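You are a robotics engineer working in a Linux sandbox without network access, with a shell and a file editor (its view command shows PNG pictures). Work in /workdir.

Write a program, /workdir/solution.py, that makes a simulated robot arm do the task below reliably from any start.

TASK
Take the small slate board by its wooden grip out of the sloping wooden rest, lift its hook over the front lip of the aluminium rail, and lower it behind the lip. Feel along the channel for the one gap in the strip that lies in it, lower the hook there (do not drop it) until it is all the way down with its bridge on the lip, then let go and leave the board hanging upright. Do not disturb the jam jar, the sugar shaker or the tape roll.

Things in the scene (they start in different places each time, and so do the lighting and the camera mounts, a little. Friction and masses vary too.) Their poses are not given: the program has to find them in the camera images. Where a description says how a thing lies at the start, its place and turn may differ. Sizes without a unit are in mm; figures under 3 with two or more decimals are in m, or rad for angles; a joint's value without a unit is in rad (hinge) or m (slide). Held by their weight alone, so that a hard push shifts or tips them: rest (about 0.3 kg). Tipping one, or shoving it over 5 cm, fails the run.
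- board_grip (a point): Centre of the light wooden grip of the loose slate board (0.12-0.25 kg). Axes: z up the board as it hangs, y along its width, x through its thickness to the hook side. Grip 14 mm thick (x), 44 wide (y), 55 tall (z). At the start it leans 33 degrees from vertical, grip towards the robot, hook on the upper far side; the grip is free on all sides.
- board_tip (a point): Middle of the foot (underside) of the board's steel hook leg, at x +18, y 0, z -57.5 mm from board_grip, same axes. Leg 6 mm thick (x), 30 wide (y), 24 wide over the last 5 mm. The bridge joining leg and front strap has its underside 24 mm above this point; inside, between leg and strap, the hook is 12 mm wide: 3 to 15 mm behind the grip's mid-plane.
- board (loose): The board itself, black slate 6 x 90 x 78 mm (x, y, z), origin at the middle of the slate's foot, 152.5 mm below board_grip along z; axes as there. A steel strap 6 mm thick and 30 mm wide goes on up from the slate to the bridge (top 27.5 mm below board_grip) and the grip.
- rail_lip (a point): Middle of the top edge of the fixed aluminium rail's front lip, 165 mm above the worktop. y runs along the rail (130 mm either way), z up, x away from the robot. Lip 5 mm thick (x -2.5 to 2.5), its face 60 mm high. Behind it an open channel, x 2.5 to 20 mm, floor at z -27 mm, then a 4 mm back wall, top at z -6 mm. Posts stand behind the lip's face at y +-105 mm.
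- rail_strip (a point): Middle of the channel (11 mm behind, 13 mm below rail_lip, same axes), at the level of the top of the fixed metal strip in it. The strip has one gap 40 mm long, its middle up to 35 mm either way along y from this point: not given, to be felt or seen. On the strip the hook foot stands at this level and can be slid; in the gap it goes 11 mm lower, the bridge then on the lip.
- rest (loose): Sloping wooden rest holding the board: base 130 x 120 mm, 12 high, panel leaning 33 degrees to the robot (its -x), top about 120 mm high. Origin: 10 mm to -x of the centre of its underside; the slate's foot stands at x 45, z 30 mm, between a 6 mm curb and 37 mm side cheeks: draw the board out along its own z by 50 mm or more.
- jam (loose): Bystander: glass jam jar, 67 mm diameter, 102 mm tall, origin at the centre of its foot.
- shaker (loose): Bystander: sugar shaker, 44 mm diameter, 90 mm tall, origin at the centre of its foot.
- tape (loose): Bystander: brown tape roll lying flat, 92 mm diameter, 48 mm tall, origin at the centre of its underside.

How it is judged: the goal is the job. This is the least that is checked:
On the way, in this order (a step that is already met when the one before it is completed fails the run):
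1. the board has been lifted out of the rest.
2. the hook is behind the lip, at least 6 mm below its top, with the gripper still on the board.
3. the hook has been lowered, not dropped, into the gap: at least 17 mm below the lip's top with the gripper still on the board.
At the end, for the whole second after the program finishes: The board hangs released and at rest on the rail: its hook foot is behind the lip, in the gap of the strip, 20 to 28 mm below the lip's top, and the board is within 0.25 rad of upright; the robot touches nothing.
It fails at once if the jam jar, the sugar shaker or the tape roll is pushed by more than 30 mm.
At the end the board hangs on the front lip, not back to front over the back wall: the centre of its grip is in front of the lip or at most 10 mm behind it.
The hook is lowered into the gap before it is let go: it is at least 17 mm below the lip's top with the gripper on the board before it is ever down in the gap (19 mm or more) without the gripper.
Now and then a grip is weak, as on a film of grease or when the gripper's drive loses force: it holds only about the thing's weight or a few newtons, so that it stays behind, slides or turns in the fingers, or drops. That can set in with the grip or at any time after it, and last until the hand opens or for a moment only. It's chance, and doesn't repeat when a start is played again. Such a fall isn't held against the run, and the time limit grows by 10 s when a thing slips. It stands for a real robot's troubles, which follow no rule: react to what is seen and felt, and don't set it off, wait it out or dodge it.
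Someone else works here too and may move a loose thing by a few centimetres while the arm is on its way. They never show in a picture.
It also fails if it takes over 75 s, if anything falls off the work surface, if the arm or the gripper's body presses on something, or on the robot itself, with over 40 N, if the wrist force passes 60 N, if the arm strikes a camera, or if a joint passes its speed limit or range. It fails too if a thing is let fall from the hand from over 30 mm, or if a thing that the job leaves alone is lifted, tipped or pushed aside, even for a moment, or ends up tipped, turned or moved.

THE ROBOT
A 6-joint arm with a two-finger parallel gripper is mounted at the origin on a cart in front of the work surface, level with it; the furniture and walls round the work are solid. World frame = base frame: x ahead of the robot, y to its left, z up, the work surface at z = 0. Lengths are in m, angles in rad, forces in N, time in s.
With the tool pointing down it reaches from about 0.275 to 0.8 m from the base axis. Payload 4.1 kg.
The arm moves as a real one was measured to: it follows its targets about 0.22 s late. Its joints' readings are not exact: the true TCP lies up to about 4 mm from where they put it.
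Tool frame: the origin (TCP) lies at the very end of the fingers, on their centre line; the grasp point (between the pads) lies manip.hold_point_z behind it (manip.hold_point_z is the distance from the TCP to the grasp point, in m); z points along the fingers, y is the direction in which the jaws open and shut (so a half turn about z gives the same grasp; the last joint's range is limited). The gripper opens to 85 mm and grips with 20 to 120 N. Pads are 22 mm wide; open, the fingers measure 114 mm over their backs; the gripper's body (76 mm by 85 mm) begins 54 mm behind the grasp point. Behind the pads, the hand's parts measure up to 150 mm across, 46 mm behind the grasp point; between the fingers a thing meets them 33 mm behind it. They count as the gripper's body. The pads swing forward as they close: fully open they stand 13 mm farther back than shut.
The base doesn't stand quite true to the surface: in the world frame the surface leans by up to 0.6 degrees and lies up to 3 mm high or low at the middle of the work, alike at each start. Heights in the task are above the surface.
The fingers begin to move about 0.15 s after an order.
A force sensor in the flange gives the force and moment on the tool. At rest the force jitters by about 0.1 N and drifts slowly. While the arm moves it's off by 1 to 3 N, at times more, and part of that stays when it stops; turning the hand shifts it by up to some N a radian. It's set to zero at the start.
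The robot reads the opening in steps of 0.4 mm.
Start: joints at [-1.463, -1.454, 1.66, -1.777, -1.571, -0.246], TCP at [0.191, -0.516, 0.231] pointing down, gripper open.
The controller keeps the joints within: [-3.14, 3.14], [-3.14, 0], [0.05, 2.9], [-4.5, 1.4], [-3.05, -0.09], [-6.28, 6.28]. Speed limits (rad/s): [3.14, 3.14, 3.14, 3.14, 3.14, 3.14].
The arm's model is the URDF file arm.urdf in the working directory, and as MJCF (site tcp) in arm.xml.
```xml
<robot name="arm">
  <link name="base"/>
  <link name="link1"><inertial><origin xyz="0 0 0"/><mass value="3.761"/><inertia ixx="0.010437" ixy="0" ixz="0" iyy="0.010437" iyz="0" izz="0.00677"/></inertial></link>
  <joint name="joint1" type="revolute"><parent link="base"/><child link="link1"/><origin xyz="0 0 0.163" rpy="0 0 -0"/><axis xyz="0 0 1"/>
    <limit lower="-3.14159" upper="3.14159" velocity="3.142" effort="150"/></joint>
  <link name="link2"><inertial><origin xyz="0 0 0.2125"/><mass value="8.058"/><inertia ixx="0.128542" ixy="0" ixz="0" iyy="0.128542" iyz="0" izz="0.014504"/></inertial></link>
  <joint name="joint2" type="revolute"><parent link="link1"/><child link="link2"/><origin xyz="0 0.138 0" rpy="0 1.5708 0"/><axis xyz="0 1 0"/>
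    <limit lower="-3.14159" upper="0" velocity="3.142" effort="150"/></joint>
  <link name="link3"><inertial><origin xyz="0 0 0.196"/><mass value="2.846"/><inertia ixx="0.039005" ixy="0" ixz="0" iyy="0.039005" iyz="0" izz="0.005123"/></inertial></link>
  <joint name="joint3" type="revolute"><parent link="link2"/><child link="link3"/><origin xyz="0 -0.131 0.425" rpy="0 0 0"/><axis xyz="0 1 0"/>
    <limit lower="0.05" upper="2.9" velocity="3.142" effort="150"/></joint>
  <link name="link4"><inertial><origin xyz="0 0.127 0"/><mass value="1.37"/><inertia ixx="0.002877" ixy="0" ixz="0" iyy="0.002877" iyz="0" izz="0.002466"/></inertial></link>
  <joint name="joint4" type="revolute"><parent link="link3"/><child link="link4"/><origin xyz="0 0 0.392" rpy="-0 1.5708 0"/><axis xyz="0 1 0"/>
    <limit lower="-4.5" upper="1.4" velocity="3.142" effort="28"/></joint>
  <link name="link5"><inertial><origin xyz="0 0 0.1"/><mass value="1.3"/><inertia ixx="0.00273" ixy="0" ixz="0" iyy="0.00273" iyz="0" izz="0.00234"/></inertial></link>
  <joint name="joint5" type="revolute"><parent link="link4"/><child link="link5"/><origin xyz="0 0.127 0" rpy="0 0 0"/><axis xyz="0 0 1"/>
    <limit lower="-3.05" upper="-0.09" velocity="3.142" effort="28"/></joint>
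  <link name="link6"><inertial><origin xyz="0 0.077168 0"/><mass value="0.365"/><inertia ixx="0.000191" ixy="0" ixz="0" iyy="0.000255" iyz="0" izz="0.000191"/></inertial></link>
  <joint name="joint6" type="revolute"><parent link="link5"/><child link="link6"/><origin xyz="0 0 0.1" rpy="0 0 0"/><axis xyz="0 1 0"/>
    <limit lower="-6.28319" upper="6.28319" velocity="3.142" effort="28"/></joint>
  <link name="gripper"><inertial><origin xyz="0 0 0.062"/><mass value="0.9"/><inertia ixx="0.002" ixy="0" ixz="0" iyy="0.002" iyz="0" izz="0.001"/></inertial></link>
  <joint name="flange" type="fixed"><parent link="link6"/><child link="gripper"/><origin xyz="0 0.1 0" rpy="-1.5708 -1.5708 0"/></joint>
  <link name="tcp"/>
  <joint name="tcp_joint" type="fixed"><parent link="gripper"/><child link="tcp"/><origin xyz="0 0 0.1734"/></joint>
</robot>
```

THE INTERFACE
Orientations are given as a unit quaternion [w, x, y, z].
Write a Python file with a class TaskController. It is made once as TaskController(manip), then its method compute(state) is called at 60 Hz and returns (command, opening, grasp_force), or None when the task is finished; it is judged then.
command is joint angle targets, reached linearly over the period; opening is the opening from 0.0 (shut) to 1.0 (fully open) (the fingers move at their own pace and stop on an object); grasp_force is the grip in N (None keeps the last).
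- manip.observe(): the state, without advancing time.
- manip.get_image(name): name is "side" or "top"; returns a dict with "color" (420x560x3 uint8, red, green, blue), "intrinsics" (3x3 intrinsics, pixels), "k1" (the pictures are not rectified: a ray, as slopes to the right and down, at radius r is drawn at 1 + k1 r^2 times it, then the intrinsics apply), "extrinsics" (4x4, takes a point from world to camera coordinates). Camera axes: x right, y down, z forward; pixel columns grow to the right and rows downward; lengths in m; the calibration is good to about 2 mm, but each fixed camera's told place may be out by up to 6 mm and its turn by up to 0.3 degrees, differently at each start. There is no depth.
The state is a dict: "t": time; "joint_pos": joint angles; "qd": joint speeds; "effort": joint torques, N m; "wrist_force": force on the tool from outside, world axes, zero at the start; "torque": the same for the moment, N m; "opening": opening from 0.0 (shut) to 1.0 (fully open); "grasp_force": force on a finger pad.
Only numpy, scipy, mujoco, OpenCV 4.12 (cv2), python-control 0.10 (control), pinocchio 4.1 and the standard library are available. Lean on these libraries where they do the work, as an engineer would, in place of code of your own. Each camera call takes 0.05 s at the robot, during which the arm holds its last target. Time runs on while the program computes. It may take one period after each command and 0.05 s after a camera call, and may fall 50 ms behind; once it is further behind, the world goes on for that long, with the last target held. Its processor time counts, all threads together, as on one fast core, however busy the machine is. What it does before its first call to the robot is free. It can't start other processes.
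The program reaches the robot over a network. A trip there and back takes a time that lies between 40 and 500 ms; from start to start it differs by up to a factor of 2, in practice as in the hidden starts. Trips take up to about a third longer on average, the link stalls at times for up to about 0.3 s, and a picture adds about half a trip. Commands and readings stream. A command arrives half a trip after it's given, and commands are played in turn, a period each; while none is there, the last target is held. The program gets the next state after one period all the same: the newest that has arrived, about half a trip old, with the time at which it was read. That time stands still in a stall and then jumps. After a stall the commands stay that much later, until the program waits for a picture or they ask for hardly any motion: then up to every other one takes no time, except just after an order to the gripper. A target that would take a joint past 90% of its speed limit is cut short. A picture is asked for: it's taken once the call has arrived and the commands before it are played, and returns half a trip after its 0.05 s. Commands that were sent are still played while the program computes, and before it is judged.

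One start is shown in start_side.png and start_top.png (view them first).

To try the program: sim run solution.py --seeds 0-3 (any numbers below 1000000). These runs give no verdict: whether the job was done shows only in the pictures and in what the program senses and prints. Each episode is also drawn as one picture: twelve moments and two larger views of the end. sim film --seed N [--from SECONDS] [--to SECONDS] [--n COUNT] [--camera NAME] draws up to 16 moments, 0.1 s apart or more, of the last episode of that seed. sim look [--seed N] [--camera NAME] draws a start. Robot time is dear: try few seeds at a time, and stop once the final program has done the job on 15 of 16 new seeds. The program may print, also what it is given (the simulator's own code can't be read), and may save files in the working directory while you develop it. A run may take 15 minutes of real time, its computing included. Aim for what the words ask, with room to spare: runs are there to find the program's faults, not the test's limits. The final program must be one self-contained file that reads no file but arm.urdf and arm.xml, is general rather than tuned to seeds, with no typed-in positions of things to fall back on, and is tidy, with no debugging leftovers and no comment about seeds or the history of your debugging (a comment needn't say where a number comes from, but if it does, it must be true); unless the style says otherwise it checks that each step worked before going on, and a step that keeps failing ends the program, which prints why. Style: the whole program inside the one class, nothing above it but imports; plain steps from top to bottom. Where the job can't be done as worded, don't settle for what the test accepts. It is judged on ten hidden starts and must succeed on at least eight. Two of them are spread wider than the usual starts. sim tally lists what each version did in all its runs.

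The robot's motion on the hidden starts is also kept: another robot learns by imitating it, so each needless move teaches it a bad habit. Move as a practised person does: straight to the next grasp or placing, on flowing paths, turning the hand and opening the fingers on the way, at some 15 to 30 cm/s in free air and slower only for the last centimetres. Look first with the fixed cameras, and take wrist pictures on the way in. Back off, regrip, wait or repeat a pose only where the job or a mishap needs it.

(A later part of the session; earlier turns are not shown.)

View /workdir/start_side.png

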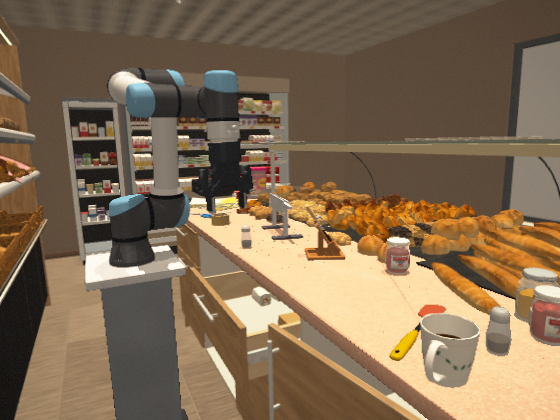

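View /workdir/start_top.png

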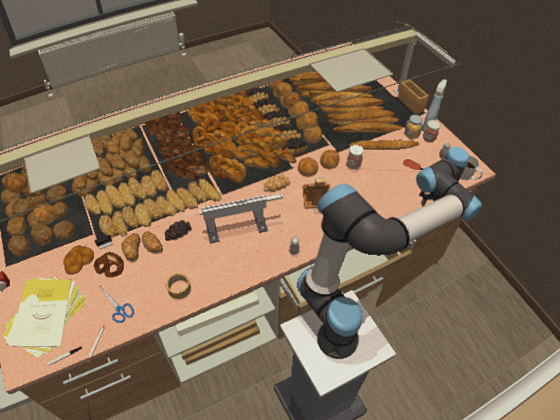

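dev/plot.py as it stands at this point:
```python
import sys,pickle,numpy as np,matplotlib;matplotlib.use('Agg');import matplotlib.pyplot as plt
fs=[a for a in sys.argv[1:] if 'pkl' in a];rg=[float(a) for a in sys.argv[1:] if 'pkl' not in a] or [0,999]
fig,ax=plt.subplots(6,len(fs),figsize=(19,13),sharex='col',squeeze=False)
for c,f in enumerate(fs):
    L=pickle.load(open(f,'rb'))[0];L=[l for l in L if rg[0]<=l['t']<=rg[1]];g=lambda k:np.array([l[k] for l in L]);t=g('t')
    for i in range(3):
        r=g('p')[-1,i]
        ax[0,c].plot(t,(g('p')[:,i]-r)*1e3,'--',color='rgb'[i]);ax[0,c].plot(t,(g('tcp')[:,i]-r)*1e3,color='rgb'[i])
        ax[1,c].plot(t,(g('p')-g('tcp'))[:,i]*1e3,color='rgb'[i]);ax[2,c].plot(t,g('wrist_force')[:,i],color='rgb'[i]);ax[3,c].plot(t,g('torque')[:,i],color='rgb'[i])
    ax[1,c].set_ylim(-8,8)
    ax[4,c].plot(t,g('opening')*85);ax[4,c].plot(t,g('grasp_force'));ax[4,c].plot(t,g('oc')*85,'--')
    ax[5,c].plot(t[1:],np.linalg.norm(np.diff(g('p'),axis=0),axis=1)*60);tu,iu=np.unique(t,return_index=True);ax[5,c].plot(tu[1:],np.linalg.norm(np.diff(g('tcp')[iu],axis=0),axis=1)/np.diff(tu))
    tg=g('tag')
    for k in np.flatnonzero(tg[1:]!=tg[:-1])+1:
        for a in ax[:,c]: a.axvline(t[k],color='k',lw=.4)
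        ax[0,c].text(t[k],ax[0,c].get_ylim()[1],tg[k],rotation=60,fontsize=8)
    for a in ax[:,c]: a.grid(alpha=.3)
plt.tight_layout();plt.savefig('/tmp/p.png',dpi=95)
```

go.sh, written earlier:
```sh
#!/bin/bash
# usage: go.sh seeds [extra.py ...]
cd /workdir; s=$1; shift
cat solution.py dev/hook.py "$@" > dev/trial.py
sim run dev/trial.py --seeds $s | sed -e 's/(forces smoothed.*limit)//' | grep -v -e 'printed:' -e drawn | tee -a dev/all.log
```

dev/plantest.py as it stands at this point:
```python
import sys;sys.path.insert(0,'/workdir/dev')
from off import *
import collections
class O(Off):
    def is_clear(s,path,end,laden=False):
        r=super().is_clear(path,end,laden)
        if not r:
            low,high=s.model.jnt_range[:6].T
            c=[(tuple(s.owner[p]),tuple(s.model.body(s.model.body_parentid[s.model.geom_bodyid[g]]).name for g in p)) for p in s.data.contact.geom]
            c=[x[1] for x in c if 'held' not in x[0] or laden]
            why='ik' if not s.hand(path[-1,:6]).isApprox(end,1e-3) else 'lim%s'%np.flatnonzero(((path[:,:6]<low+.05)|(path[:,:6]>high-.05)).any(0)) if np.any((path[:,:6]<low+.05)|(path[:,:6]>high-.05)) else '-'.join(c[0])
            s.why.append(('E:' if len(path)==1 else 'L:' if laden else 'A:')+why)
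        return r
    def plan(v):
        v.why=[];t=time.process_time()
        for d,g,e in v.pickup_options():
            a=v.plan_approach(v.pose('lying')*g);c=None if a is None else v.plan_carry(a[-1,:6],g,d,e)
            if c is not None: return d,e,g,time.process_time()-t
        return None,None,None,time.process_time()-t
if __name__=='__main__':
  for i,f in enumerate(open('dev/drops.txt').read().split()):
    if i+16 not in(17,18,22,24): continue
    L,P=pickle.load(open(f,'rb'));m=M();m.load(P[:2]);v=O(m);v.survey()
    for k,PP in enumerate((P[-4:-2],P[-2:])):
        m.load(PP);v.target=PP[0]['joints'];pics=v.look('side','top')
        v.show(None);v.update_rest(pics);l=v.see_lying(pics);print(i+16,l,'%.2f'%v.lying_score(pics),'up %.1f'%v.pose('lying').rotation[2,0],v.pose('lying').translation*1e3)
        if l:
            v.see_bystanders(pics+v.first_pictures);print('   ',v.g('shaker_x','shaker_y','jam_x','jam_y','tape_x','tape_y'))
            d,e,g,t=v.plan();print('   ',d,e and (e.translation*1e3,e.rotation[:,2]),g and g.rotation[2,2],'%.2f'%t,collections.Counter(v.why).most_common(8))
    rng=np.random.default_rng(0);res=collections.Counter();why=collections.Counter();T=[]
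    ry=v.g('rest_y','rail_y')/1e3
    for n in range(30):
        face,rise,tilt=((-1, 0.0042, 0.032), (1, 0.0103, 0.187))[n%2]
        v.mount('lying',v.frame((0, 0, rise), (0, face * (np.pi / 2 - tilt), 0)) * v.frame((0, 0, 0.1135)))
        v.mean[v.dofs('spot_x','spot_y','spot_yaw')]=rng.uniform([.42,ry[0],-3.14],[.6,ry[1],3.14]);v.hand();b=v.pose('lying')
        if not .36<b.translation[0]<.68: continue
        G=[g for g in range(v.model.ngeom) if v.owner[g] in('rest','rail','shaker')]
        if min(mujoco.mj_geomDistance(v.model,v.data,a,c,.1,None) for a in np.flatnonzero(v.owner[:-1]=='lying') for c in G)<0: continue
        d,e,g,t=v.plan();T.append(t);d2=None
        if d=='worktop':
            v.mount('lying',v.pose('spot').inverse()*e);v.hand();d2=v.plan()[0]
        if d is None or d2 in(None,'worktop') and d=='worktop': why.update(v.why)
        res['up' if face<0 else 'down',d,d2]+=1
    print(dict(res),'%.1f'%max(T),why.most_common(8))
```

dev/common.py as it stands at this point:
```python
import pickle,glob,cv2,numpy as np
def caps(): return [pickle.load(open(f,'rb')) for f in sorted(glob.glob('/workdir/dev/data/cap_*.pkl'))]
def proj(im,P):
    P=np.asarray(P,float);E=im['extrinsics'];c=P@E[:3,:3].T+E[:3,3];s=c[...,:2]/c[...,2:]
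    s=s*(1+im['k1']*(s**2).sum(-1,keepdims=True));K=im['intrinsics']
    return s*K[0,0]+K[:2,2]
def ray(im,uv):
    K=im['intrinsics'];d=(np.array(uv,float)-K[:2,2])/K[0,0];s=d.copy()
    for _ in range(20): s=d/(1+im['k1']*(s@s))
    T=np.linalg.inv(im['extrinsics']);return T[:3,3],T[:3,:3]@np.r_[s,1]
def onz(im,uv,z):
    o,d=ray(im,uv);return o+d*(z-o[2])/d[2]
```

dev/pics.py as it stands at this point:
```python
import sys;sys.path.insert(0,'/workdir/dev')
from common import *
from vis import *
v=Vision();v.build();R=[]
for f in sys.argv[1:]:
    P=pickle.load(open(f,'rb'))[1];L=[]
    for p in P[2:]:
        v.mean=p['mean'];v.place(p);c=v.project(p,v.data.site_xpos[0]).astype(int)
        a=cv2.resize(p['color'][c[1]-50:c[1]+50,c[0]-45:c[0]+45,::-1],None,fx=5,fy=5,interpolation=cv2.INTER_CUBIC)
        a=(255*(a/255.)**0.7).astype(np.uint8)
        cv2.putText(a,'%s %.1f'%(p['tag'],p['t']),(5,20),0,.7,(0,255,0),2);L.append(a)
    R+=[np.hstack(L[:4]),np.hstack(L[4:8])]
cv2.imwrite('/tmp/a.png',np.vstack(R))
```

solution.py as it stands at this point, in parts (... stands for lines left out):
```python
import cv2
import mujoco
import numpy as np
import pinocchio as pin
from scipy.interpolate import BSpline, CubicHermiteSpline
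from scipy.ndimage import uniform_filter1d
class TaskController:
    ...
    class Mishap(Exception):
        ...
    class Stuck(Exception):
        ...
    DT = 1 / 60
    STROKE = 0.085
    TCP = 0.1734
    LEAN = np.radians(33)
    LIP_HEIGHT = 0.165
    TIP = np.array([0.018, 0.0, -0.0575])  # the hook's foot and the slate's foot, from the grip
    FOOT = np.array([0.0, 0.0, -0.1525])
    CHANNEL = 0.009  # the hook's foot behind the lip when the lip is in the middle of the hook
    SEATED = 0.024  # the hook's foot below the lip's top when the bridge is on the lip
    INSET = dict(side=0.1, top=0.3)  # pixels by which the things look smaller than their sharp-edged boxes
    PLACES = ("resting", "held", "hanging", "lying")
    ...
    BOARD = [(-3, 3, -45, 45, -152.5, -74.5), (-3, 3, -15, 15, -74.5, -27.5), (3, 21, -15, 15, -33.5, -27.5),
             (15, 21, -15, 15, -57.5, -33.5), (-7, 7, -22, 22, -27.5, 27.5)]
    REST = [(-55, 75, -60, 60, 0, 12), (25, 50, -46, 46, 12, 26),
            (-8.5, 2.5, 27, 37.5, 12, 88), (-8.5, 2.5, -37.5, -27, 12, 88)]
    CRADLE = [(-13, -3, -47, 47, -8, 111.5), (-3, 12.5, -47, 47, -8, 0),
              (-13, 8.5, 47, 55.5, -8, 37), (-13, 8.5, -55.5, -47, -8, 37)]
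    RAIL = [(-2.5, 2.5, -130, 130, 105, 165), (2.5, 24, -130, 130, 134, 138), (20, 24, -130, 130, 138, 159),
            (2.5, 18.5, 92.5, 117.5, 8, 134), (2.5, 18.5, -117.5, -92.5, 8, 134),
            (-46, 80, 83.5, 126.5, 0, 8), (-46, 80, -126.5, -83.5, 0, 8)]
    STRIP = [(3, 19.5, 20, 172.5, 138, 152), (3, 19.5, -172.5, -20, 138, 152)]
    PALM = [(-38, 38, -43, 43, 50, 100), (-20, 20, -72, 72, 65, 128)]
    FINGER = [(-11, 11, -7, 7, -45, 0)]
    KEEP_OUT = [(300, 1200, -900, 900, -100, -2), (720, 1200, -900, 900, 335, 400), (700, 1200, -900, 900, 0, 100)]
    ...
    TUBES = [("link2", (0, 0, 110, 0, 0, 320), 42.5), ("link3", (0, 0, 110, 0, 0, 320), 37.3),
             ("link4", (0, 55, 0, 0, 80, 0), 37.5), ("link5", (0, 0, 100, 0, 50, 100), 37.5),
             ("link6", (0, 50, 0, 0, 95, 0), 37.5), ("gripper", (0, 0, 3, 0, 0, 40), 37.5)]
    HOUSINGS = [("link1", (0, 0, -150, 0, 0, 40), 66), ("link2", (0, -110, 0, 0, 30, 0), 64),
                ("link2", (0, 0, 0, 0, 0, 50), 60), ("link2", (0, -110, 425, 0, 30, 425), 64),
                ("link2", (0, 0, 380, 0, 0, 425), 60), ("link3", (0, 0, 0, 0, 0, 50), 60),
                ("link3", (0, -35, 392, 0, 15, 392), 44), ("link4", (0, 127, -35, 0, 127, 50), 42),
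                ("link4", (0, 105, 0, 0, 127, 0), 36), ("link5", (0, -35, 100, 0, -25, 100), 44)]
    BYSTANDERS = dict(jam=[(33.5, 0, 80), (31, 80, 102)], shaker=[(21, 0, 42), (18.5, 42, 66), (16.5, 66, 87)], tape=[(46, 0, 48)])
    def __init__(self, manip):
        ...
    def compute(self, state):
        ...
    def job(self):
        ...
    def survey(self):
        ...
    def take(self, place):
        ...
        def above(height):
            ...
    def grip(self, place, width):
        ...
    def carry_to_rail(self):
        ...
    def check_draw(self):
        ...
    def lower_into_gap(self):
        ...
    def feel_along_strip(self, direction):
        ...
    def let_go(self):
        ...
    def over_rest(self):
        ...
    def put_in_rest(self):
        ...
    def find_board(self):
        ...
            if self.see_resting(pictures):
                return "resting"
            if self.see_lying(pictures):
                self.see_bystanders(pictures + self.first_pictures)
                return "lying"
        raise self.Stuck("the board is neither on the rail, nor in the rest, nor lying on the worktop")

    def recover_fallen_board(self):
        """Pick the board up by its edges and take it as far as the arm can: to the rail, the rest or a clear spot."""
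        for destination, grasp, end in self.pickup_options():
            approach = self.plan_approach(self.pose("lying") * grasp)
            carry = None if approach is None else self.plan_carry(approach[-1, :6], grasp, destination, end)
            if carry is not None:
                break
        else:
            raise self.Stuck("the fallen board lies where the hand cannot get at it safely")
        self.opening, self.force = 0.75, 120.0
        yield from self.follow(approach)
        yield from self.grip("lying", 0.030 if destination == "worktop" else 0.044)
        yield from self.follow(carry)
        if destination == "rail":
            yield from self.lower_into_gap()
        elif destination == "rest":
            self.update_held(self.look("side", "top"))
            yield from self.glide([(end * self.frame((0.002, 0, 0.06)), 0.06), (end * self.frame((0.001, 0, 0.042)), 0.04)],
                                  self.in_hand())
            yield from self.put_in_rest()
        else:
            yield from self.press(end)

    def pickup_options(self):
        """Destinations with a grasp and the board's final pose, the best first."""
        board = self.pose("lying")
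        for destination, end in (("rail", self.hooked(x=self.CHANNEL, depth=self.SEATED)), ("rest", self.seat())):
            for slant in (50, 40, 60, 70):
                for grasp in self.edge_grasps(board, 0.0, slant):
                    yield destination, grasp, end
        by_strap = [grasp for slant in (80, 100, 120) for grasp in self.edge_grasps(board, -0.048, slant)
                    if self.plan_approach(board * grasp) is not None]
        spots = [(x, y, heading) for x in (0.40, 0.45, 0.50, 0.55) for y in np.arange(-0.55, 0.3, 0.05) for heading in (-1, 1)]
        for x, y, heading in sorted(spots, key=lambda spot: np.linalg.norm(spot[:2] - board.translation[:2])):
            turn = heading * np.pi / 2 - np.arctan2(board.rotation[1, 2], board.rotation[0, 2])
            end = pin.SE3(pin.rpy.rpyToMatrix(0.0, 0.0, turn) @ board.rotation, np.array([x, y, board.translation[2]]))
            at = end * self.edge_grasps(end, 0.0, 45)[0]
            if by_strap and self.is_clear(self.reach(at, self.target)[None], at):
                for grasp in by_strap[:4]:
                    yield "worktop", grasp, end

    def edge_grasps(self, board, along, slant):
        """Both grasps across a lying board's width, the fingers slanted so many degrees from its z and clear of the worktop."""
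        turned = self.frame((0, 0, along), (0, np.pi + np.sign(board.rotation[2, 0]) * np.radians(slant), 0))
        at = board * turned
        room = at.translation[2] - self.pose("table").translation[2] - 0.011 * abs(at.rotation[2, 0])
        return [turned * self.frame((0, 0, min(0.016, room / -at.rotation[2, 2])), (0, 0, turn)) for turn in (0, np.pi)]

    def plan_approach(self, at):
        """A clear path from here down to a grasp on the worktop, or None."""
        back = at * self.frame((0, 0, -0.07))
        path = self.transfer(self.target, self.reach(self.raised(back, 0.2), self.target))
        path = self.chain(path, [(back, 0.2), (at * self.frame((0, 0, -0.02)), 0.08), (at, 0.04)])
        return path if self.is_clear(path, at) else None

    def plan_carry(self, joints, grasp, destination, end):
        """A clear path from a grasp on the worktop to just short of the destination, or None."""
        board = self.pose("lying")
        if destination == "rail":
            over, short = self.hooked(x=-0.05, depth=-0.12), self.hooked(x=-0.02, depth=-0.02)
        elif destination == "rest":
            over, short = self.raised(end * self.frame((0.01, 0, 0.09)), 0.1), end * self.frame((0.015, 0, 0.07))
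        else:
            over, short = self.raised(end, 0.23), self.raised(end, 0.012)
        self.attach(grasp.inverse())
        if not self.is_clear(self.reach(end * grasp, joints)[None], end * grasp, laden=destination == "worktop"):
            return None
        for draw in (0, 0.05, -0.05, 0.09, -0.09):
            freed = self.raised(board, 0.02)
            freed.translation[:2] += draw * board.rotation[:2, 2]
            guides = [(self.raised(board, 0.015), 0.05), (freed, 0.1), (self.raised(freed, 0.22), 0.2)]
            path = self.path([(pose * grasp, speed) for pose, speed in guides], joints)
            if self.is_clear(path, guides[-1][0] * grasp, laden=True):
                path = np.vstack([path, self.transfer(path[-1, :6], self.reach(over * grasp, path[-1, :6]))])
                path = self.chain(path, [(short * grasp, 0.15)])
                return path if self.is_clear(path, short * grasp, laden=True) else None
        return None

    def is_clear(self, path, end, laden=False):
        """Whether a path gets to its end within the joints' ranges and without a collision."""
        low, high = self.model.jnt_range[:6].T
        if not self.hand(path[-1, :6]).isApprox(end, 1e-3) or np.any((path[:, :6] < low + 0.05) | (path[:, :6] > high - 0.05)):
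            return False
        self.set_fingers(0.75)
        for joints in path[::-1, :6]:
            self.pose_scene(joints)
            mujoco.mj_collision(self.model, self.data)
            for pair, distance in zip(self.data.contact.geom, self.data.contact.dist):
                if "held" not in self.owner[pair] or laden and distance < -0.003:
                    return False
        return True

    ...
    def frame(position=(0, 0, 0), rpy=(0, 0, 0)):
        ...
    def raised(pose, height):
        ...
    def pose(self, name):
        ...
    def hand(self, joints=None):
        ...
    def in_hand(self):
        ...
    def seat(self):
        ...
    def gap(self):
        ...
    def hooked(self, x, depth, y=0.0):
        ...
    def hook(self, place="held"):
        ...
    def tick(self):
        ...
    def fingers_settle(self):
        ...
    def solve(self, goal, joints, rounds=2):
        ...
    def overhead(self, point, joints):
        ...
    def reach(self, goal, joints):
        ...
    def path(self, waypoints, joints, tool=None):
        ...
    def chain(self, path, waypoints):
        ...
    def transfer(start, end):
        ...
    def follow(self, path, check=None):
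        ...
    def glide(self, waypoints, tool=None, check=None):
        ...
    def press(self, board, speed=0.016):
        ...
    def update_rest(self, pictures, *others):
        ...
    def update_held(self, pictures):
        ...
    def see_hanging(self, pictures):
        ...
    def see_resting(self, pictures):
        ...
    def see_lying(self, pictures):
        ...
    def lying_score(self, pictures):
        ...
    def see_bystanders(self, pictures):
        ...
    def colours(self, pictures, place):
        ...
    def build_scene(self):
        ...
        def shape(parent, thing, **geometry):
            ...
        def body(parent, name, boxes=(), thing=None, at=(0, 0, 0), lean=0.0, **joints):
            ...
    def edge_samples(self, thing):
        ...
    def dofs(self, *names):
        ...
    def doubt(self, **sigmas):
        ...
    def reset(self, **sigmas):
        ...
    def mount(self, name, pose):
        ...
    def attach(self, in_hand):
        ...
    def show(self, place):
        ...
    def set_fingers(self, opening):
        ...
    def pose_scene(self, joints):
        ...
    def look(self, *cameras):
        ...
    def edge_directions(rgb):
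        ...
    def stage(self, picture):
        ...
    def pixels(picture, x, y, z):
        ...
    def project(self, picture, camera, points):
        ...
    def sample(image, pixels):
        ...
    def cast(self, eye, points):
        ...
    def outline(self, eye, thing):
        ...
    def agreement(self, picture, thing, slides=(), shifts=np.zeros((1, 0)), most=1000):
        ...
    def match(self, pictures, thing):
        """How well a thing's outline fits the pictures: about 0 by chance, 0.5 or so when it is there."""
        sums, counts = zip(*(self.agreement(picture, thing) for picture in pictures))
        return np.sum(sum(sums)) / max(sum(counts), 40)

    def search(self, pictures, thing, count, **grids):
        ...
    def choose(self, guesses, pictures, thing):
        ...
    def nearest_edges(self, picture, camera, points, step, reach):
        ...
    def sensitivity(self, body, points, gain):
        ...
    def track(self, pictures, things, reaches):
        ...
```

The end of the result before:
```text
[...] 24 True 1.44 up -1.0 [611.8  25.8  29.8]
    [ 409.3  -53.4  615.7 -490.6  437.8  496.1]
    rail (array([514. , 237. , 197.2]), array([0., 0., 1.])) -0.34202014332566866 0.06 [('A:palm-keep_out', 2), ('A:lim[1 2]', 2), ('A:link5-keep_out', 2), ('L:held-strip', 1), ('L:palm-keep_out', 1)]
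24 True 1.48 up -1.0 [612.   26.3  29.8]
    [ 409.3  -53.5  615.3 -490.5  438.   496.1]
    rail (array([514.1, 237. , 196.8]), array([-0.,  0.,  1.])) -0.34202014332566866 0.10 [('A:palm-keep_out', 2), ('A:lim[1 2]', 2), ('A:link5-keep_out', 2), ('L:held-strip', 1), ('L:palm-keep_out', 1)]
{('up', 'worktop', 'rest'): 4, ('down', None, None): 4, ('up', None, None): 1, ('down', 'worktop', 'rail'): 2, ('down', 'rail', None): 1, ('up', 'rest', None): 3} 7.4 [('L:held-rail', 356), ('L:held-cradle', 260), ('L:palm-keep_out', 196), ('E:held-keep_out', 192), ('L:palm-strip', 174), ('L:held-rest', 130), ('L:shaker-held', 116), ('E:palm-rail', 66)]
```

```bash
cd /workdir; python3 - <<'E'
s=open('solution.py').read()
def rep(a,b):
    global s
    assert s.count(a)==1,(s.count(a),a); s=s.replace(a,b)
rep('max(sum(counts), 40)','max(sum(counts), 35 * len(pictures))')
a=s.index('    def recover_fallen_board(');b=s.index('    def is_clear')
s=s[:a]+'''    def recover_fallen_board(self):
        """Pick the board up by its edges and take it as far as the arm can: to the rail, the rest or a clear spot."""
        destination, end, approach, carry = self.plan_recovery()
        self.opening, self.force = 0.75, 120.0
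        yield from self.follow(approach)
        yield from self.grip("lying", 0.030 if destination == "worktop" else 0.044)
        yield from self.follow(carry)
        if destination == "rail":
            yield from self.lower_into_gap()
        elif destination == "rest":
            self.update_held(self.look("side", "top"))
            yield from self.glide([(end * self.frame((0.002, 0, 0.06)), 0.06), (end * self.frame((0.001, 0, 0.042)), 0.04)],
                                  self.in_hand())
            yield from self.put_in_rest()
        else:
            yield from self.press(end)

    def plan_recovery(self):
        """The destination, the board's pose there, and clear paths to the board and on from it."""
        by_grip = self.plan_pickups(0.0, (50, 40, 60, 70))
        options = [("rail", self.hooked(x=self.CHANNEL, depth=self.SEATED), by_grip), ("rest", self.seat(), by_grip)]
        by_strap = self.plan_pickups(-0.048, (80, 100, 120))
        options += [("worktop", end, by_strap) for end in self.clear_spots()]
        for destination, end, pickups in options:
            for grasp, approach, lift in pickups:
                carry = self.plan_carry(lift, grasp, destination, end)
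                if carry is not None:
                    return destination, end, approach, carry
        raise self.Stuck("the fallen board lies where the hand cannot get at it safely")

    def edge_grasps(self, board, along, slant):
        """Both grasps across a lying board's width, the fingers slanted so many degrees from its z and clear of the worktop."""
        turned = self.frame((0, 0, along), (0, np.pi + np.sign(board.rotation[2, 0]) * np.radians(slant), 0))
        at = board * turned
        room = at.translation[2] - self.pose("table").translation[2] - 0.011 * abs(at.rotation[2, 0])
        return [turned * self.frame((0, 0, min(0.016, room / -at.rotation[2, 2])), (0, 0, turn)) for turn in (0, np.pi)]

    def plan_pickups(self, along, slants):
        """The grasps that can be reached and lifted, drawing the board from under things if need be, with their paths."""
        board, pickups = self.pose("lying"), []
        for grasp in [grasp for slant in slants for grasp in self.edge_grasps(board, along, slant)]:
            at = board * grasp
            back = at * self.frame((0, 0, -0.07))
            approach = self.transfer(self.target, self.reach(self.raised(back, 0.2), self.target))
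            approach = self.chain(approach, [(back, 0.2), (at * self.frame((0, 0, -0.02)), 0.08), (at, 0.04)])
            if not self.is_clear(approach, at):
                continue
            self.attach(grasp.inverse())
            for draw in (0, 0.05, -0.05, 0.09, -0.09):
                freed = self.raised(at, 0.02)
                freed.translation[:2] += draw * board.rotation[:2, 2]
                lift = self.path([(self.raised(at, 0.015), 0.05), (freed, 0.1), (self.raised(freed, 0.22), 0.2)], approach[-1, :6])
                if self.is_clear(lift, self.raised(freed, 0.22), laden=True):
                    pickups.append((grasp, approach, lift))
                    break
        return sorted(pickups, key=lambda pickup: abs(pickup[1][-1, 5] - self.target[5]) > np.pi / 2)

    def clear_spots(self):
        """Poses on the worktop, the nearest first, in which the hand has room to come at the grip from a slant."""
        board, poses = self.pose("lying"), []
        for x, y, heading in np.mgrid[0.40:0.56:0.05, -0.55:0.3:0.05, -1:2:2].reshape(3, -1).T:
            turn = heading * np.pi / 2 - np.arctan2(board.rotation[1, 2], board.rotation[0, 2])
            pose = pin.SE3(pin.rpy.rpyToMatrix(0.0, 0.0, turn) @ board.rotation, np.array([x, y, board.translation[2]]))
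            at = pose * self.edge_grasps(pose, 0.0, 40)[0]
            rising = self.path([(self.raised(at, 0.15), 0.1)], self.reach(at, self.target))
            if self.is_clear(rising, self.raised(at, 0.15)):
                poses.append(pose)
        return sorted(poses, key=lambda pose: np.linalg.norm(pose.translation - board.translation))

    def plan_carry(self, lift, grasp, destination, end):
        """A clear path that goes on from the lift to just short of the destination, or None."""
        if destination == "rail":
            over, short = self.hooked(x=-0.05, depth=-0.12), self.hooked(x=-0.02, depth=-0.02)
        elif destination == "rest":
            over, short = self.raised(end * self.frame((0.01, 0, 0.09)), 0.1), end * self.frame((0.015, 0, 0.07))
        else:
            over, short = self.raised(end, 0.23), self.raised(end, 0.012)
        self.attach(grasp.inverse())
        joints = lift[-1, :6]
        if not self.is_clear(self.reach(end * grasp, joints)[None], end * grasp):
            return None
        path = self.chain(np.vstack([lift, self.transfer(joints, self.reach(over * grasp, joints))]), [(short * grasp, 0.15)])
        return path if self.is_clear(path, short * grasp, laden=True) else None

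'''+s[b:]
open('solution.py','w').write(s)
s=open('dev/plantest.py').read()
a=s.index('        for d,g,e in v.pickup');b=s.index('if __name__')
s=s[:a]+'''        try: d,e,a,c=v.plan_recovery();return d,e,None,time.process_time()-t
        except v.Stuck: return None,None,None,time.process_time()-t
'''+s[b:]
open('dev/plantest.py','w').write(s)
E
OMP_NUM_THREADS=1 python3 dev/plantest.py | cut -c1-200
cat > dev/drop.py <<'E'
class Drop(Logged):
    done=False
    def carry_to_rail(s):
        T=np.random.default_rng(int(s.g('rest_x')[0])).uniform(*DROP)
        for k,_ in enumerate(super().carry_to_rail()):
            if not s.done:
                if k==int(T*60): s.opening=.22;s.say('DROP',T);s.check_draw=lambda:None
                if k==int(T*60)+14: s.opening=0;s.done=True
            yield
    def check_draw(s):
        if s.done and s.opening==0 and s.force<100: super().check_draw()
    def plan_recovery(s):
        r=super().plan_recovery();s.say('plan',r[0],r[1].translation*1e3,s.g('shaker_x','shaker_y','jam_x','jam_y'));return r
    def grip(s,p,w):
        try: yield from super().grip(p,w)
        finally: s.say('grip',p,s.state['opening']*85)
TaskController=Drop
DROP=(1.3,2.3)
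E
dev/go.sh 36-39 dev/drop.py
```

```text
17 True 1.34 up -1.0 [ 581.4 -161.5   30.3]
    [ 376.   -70.8  632.7 -463.6  494.3  460.7]
    worktop (array([ 500. , -150. ,   30.4]), array([ 0. , -1. ,  0.2])) None 0.90 [('A:palm-rail', 10), ('A:palm-cradle', 9), ('A:palm-rest', 8), ('E:palm-cradle', 8), ('A:shaker-palm', 7), ('A:jam-p
17 True 1.34 up -1.0 [ 581.1 -161.4   30.5]
    [ 375.8  -70.7  632.3 -464.   495.3  461.3]
    worktop (array([ 500. , -150. ,   30.5]), array([ 0. , -1. ,  0.2])) None 0.91 [('A:palm-rail', 10), ('A:palm-cradle', 9), ('A:palm-rest', 8), ('E:palm-cradle', 8), ('A:shaker-palm', 7), ('A:jam-p
{('up', 'worktop', 'rest'): 4, ('down', 'worktop', 'rail'): 2, ('up', 'worktop', None): 3, ('down', 'rail', None): 5, ('up', 'rest', None): 3} 1.0 [('L:held-keep_out', 162), ('A:palm-rail', 34), ('A:p
18 True 0.98 up -1.0 [ 500.3 -132.4   30.5]
    [ 392.1  -47.7  616.5 -514.8  433.8  474. ]
    None None None 0.50 [('A:palm-rail', 20), ('A:palm-cradle', 19), ('A:palm-rest', 10), ('A:left-rail', 10), ('A:right-rail', 10), ('A:shaker-palm', 9), ('A:left-cradle', 5), ('A:palm-strip', 4)]
18 True 0.98 up -1.0 [ 501.2 -132.2   31. ]
    [ 393.2  -48.3  616.5 -515.2  434.1  474.1]
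    None None None 0.49 [('A:palm-rail', 20), ('A:palm-cradle', 17), ('A:palm-rest', 12), ('A:left-rail', 10), ('A:right-rail', 10), ('A:shaker-palm', 9), ('A:left-cradle', 5), ('A:palm-strip', 4)]
{('down', None, None): 1, ('up', None, None): 4, ('up', 'rest', None): 1} 0.8 [('A:palm-rail', 134), ('A:palm-cradle', 103), ('A:right-rail', 51), ('A:left-rail', 47), ('A:shaker-palm', 33), ('A:ik', 
22 True 1.13 up -1.0 [551.1 171.7  29.8]
    [ 392.7 -125.1  600.9 -488.6  443.6  460.4]
    None None None 0.50 [('A:palm-rail', 28), ('A:palm-cradle', 14), ('A:left-rail', 8), ('A:right-rail', 7), ('A:jam-palm', 7), ('A:shaker-palm', 6), ('A:left-cradle', 5), ('A:right-cradle', 5)]
22 True 1.24 up -1.0 [554.9 171.4  30. ]
    [ 393.5 -125.7  601.2 -488.3  443.8  460.5]
    None None None 0.55 [('A:palm-rail', 28), ('A:palm-cradle', 14), ('A:left-rail', 8), ('A:right-rail', 7), ('A:jam-palm', 7), ('A:shaker-palm', 6), ('A:left-cradle', 5), ('A:right-cradle', 5)]
{('up', 'worktop', 'rest'): 3, ('down', 'worktop', 'rail'): 1, ('up', 'worktop', None): 1, ('down', 'worktop', 'rest'): 1, ('down', 'rest', None): 1, ('up', 'rest', None): 3, ('down', None, None): 2, 
24 True 1.44 up -1.0 [611.8  25.8  29.8]
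    [ 409.3  -53.4  615.7 -490.6  437.8  496.1]
    rail (array([513.9, 236.9, 197.1]), array([0., 0., 1.])) None 0.95 [('A:palm-cradle', 20), ('A:shaker-palm', 10), ('A:palm-strip', 9), ('A:palm-rail', 9), ('A:left-cradle', 7), ('A:right-cradle', 
24 True 1.48 up -1.0 [612.   26.3  29.8]
    [ 409.3  -53.5  615.3 -490.5  438.   496.1]
    rail (array([514. , 236.8, 196.9]), array([-0.,  0.,  1.])) None 0.90 [('A:palm-cradle', 20), ('A:shaker-palm', 10), ('A:palm-strip', 9), ('A:palm-rail', 9), ('A:left-cradle', 7), ('A:right-cradle
{('up', 'worktop', 'rest'): 4, ('down', None, None): 4, ('up', None, None): 1, ('down', 'worktop', 'rail'): 2, ('down', 'rail', None): 1, ('up', 'rest', None): 3} 0.9 [('A:palm-cradle', 104), ('A:palm
seed 36: ran (28.38 s, 2.96 s of it while the program computed)
  peaks : {'wrist_N': 13.09, 'joint_speed': 0.47}
      0.3 rest [ 567.2 -375.3  109.8] rail [502.7  62.7 -55.2  29.7]
      2.8 rest moved [ 0.2 -0.1 -1.1] m 0.59
      4.4 grip resting 13.257611241217798
      6.4 DROP 1.9528482039736357
    Mishap: the board slipped out of the fingers.
      8.1 hanging False m 0.04 [ 0.  92.3 23.1] [ 8.5 10.6 12.4] [203.8  24.1]
      8.1 rest moved [ 0.3 -0.   6.2] m 0.52
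      8.1 found lying [ 658.  -130.9   29.5] -0.98 [1.  0.1 0.2]
      8.1 plan worktop [ 450.  -250.    29.5] [ 410.5  -84.6  615.2 -504.8]
     13.3 grip lying 26.87353629976581
     20.2 press True [ -32.1 -397.6  161.8]
     21.8 hanging False m 0.05 [ 0.  99.5 14.8] [ 8.4 12.8 24. ] [184.5  21.9]
     21.8 rest moved [ -0.2  -1.1 -10.8] m 0.60
     24.0 hanging False m 0.05 [ 0.  95.5 26.3] [ 8.3 11.1 12.5] [201.1  24.4]
     24.0 rest moved [0.3 0.9 6. ] m 0.60
     26.6 hanging False m 0.05 [ 0.  96.3 14.4] [ 8.4 12.8 24.1] [181.5  22.8]
     26.6 rest moved [ 0.4  0.3 -3.7] m 0.57
    Giving up: the board is neither on the rail, nor in the rest, nor lying on the worktop.
    WEAK 6.8-7.1 19
    dev/data/run_18172463010.pkl
seed 37: ran (10.9 s, 1.88 s of it while the program computed)
  peaks : {'wrist_N': 3.92, 'joint_speed': 0.27}
      0.3 rest [ 478.5 -281.  -175.4] rail [434.2 173.9 121.1 -27.3]
      2.9 rest moved [-0.6 -0.  -1.4] m 0.66
      4.5 grip resting 13.257611241217798
      6.6 DROP 2.1397286500833963
    Mishap: the board slipped out of the fingers.
      8.1 hanging False m 0.05 [ 6.  76.2 10.8] [ 10.3 -38.5  18.5] [50.9 -4.4]
      8.1 rest moved [-0.5  0.7 -4.2] m 0.64
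      8.1 found lying [ 472.4 -161.3   30.7] -0.98 [ 0.2 -1.   0.2]
    Giving up: the fallen board lies where the hand cannot get at it safely.
    WEAK 6.9-7.2 18
    dev/data/run_18145303472.pkl
seed 38: ran (19.86 s, 1.7 s of it while the program computed)
  peaks : {'wrist_N': 1.99, 'joint_speed': 0.32}
      0.3 rest [ 480.  -329.8 -377.3] rail [ 480.7  137.  -255.    12.1]
      2.8 rest moved [ 0.9  1.5 -3.6] m 0.68
      4.4 grip resting 13.257611241217798
    Mishap: the board slipped out of the fingers.
      6.2 hanging False m 0.06 [ 0.  95.9 24.6] [ 10.7 -40.2   9.9] [ -3.5 -12.6]
      6.2 rest moved [ 0.4  0.1 -8.2] m 0.66
      6.2 found resting [ 446.9 -314.1  157.4] 0.54 [-0.5  0.2  0.8]
      8.3 grip resting 13.257611241217798
     10.4 DROP 2.1665496480087985
    Mishap: the board slipped out of the fingers.
     12.3 hanging False m 0.10 [ 0.  80.5 35.4] [ 10.6 -40.6   3.7] [-19.   -5.5]
     12.3 rest moved [-0.3 -1.7 -1.3] m 0.64
     15.1 hanging False m 0.11 [ 0.  90.4 28.2] [ 10.7 -40.8   6.9] [-20.5 -10.7]
     15.1 rest moved [ 0.5  1.3 -3.9] m 0.64
     18.1 hanging False m 0.12 [ 0.3 90.8 28.2] [ 10.8 -40.5   7.3] [-22.1  -9.7]
     18.1 rest moved [-0.5 -1.6  2. ] m 0.64
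    Giving up: the board is neither on the rail, nor in the rest, nor lying on the worktop.
    WEAK 4.6-11.2 57
    dev/data/run_18174609652.pkl
seed 39: ran (25.98 s, 2.25 s of it while the program computed)
  peaks : {'wrist_N': 7.82, 'joint_speed': 0.5}
      0.3 rest [ 508.5 -165.1 -407. ] rail [507.6 302.   98.3 -19. ]
      3.6 rest moved [ 0.2 -0.6 -1.5] m 0.53
      5.2 grip resting 13.257611241217798
      7.3 DROP 2.1458576878784648
    Mishap: the board slipped out of the fingers.
      8.8 hanging False m -0.01 [ 0.  86.9 10.4] [11.3 99.2 16.3] [204.2 -17.6]
      8.8 rest moved [-0.4  0.4 -0.5] m 0.46
      8.8 found lying [509.1   1.5  30.8] -0.98 [-0.8  0.5  0.2]
      8.8 plan rail [500.7 281.5 198. ] [ 426.1  -81.8  610.5 -445.4]
     14.3 grip lying 41.922716627634664
     19.8 held [  1.    0.1   0.3   0.  -18.4] m 0.45 hook [-18.2   0.2 -21.8]
     23.0 press True [ 9.4  0.1 22.4]
     24.6 hanging True m 0.40 [100.  100.   23.9] [11.2  0.3 23. ] [ -4.4 -34.8]
    The board hangs in the gap.
    WEAK 7.5-14.8 40
    dev/data/run_18166173250.pkl
4 run
```

```bash
cd /workdir; cat > dev/last.py <<'E'
import sys;sys.path.insert(0,'/workdir/dev')
from common import *
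R=[]
for f in sys.argv[1:]:
    L,P=pickle.load(open('dev/data/run_%s.pkl'%f,'rb'));T=[p for p in P if p['camera']=='top'][-3:];S=[p for p in P if p['camera']=='side'][-1]
    row=[cv2.resize(p['color'][140:300,180:380,::-1],None,fx=2.5,fy=2.5,interpolation=cv2.INTER_CUBIC) for p in T]+[cv2.resize(S['color'][150:310,210:370,::-1],None,fx=2.5,fy=2.5,interpolation=cv2.INTER_CUBIC)]
    for a,p in zip(row,T+[S]): cv2.putText(a,'%.1f'%p['t'],(5,20),0,.7,(0,255,0),2)
    R.append(np.hstack(row))
cv2.imwrite('/tmp/a.png',np.vstack(R))
E
python3 dev/last.py 18172463010 18145303472 18174609652;python3 dev/plot.py dev/data/run_18174609652.pkl dev/data/run_18166173250.pkl
```

View /tmp/a.png

View /tmp/p.png

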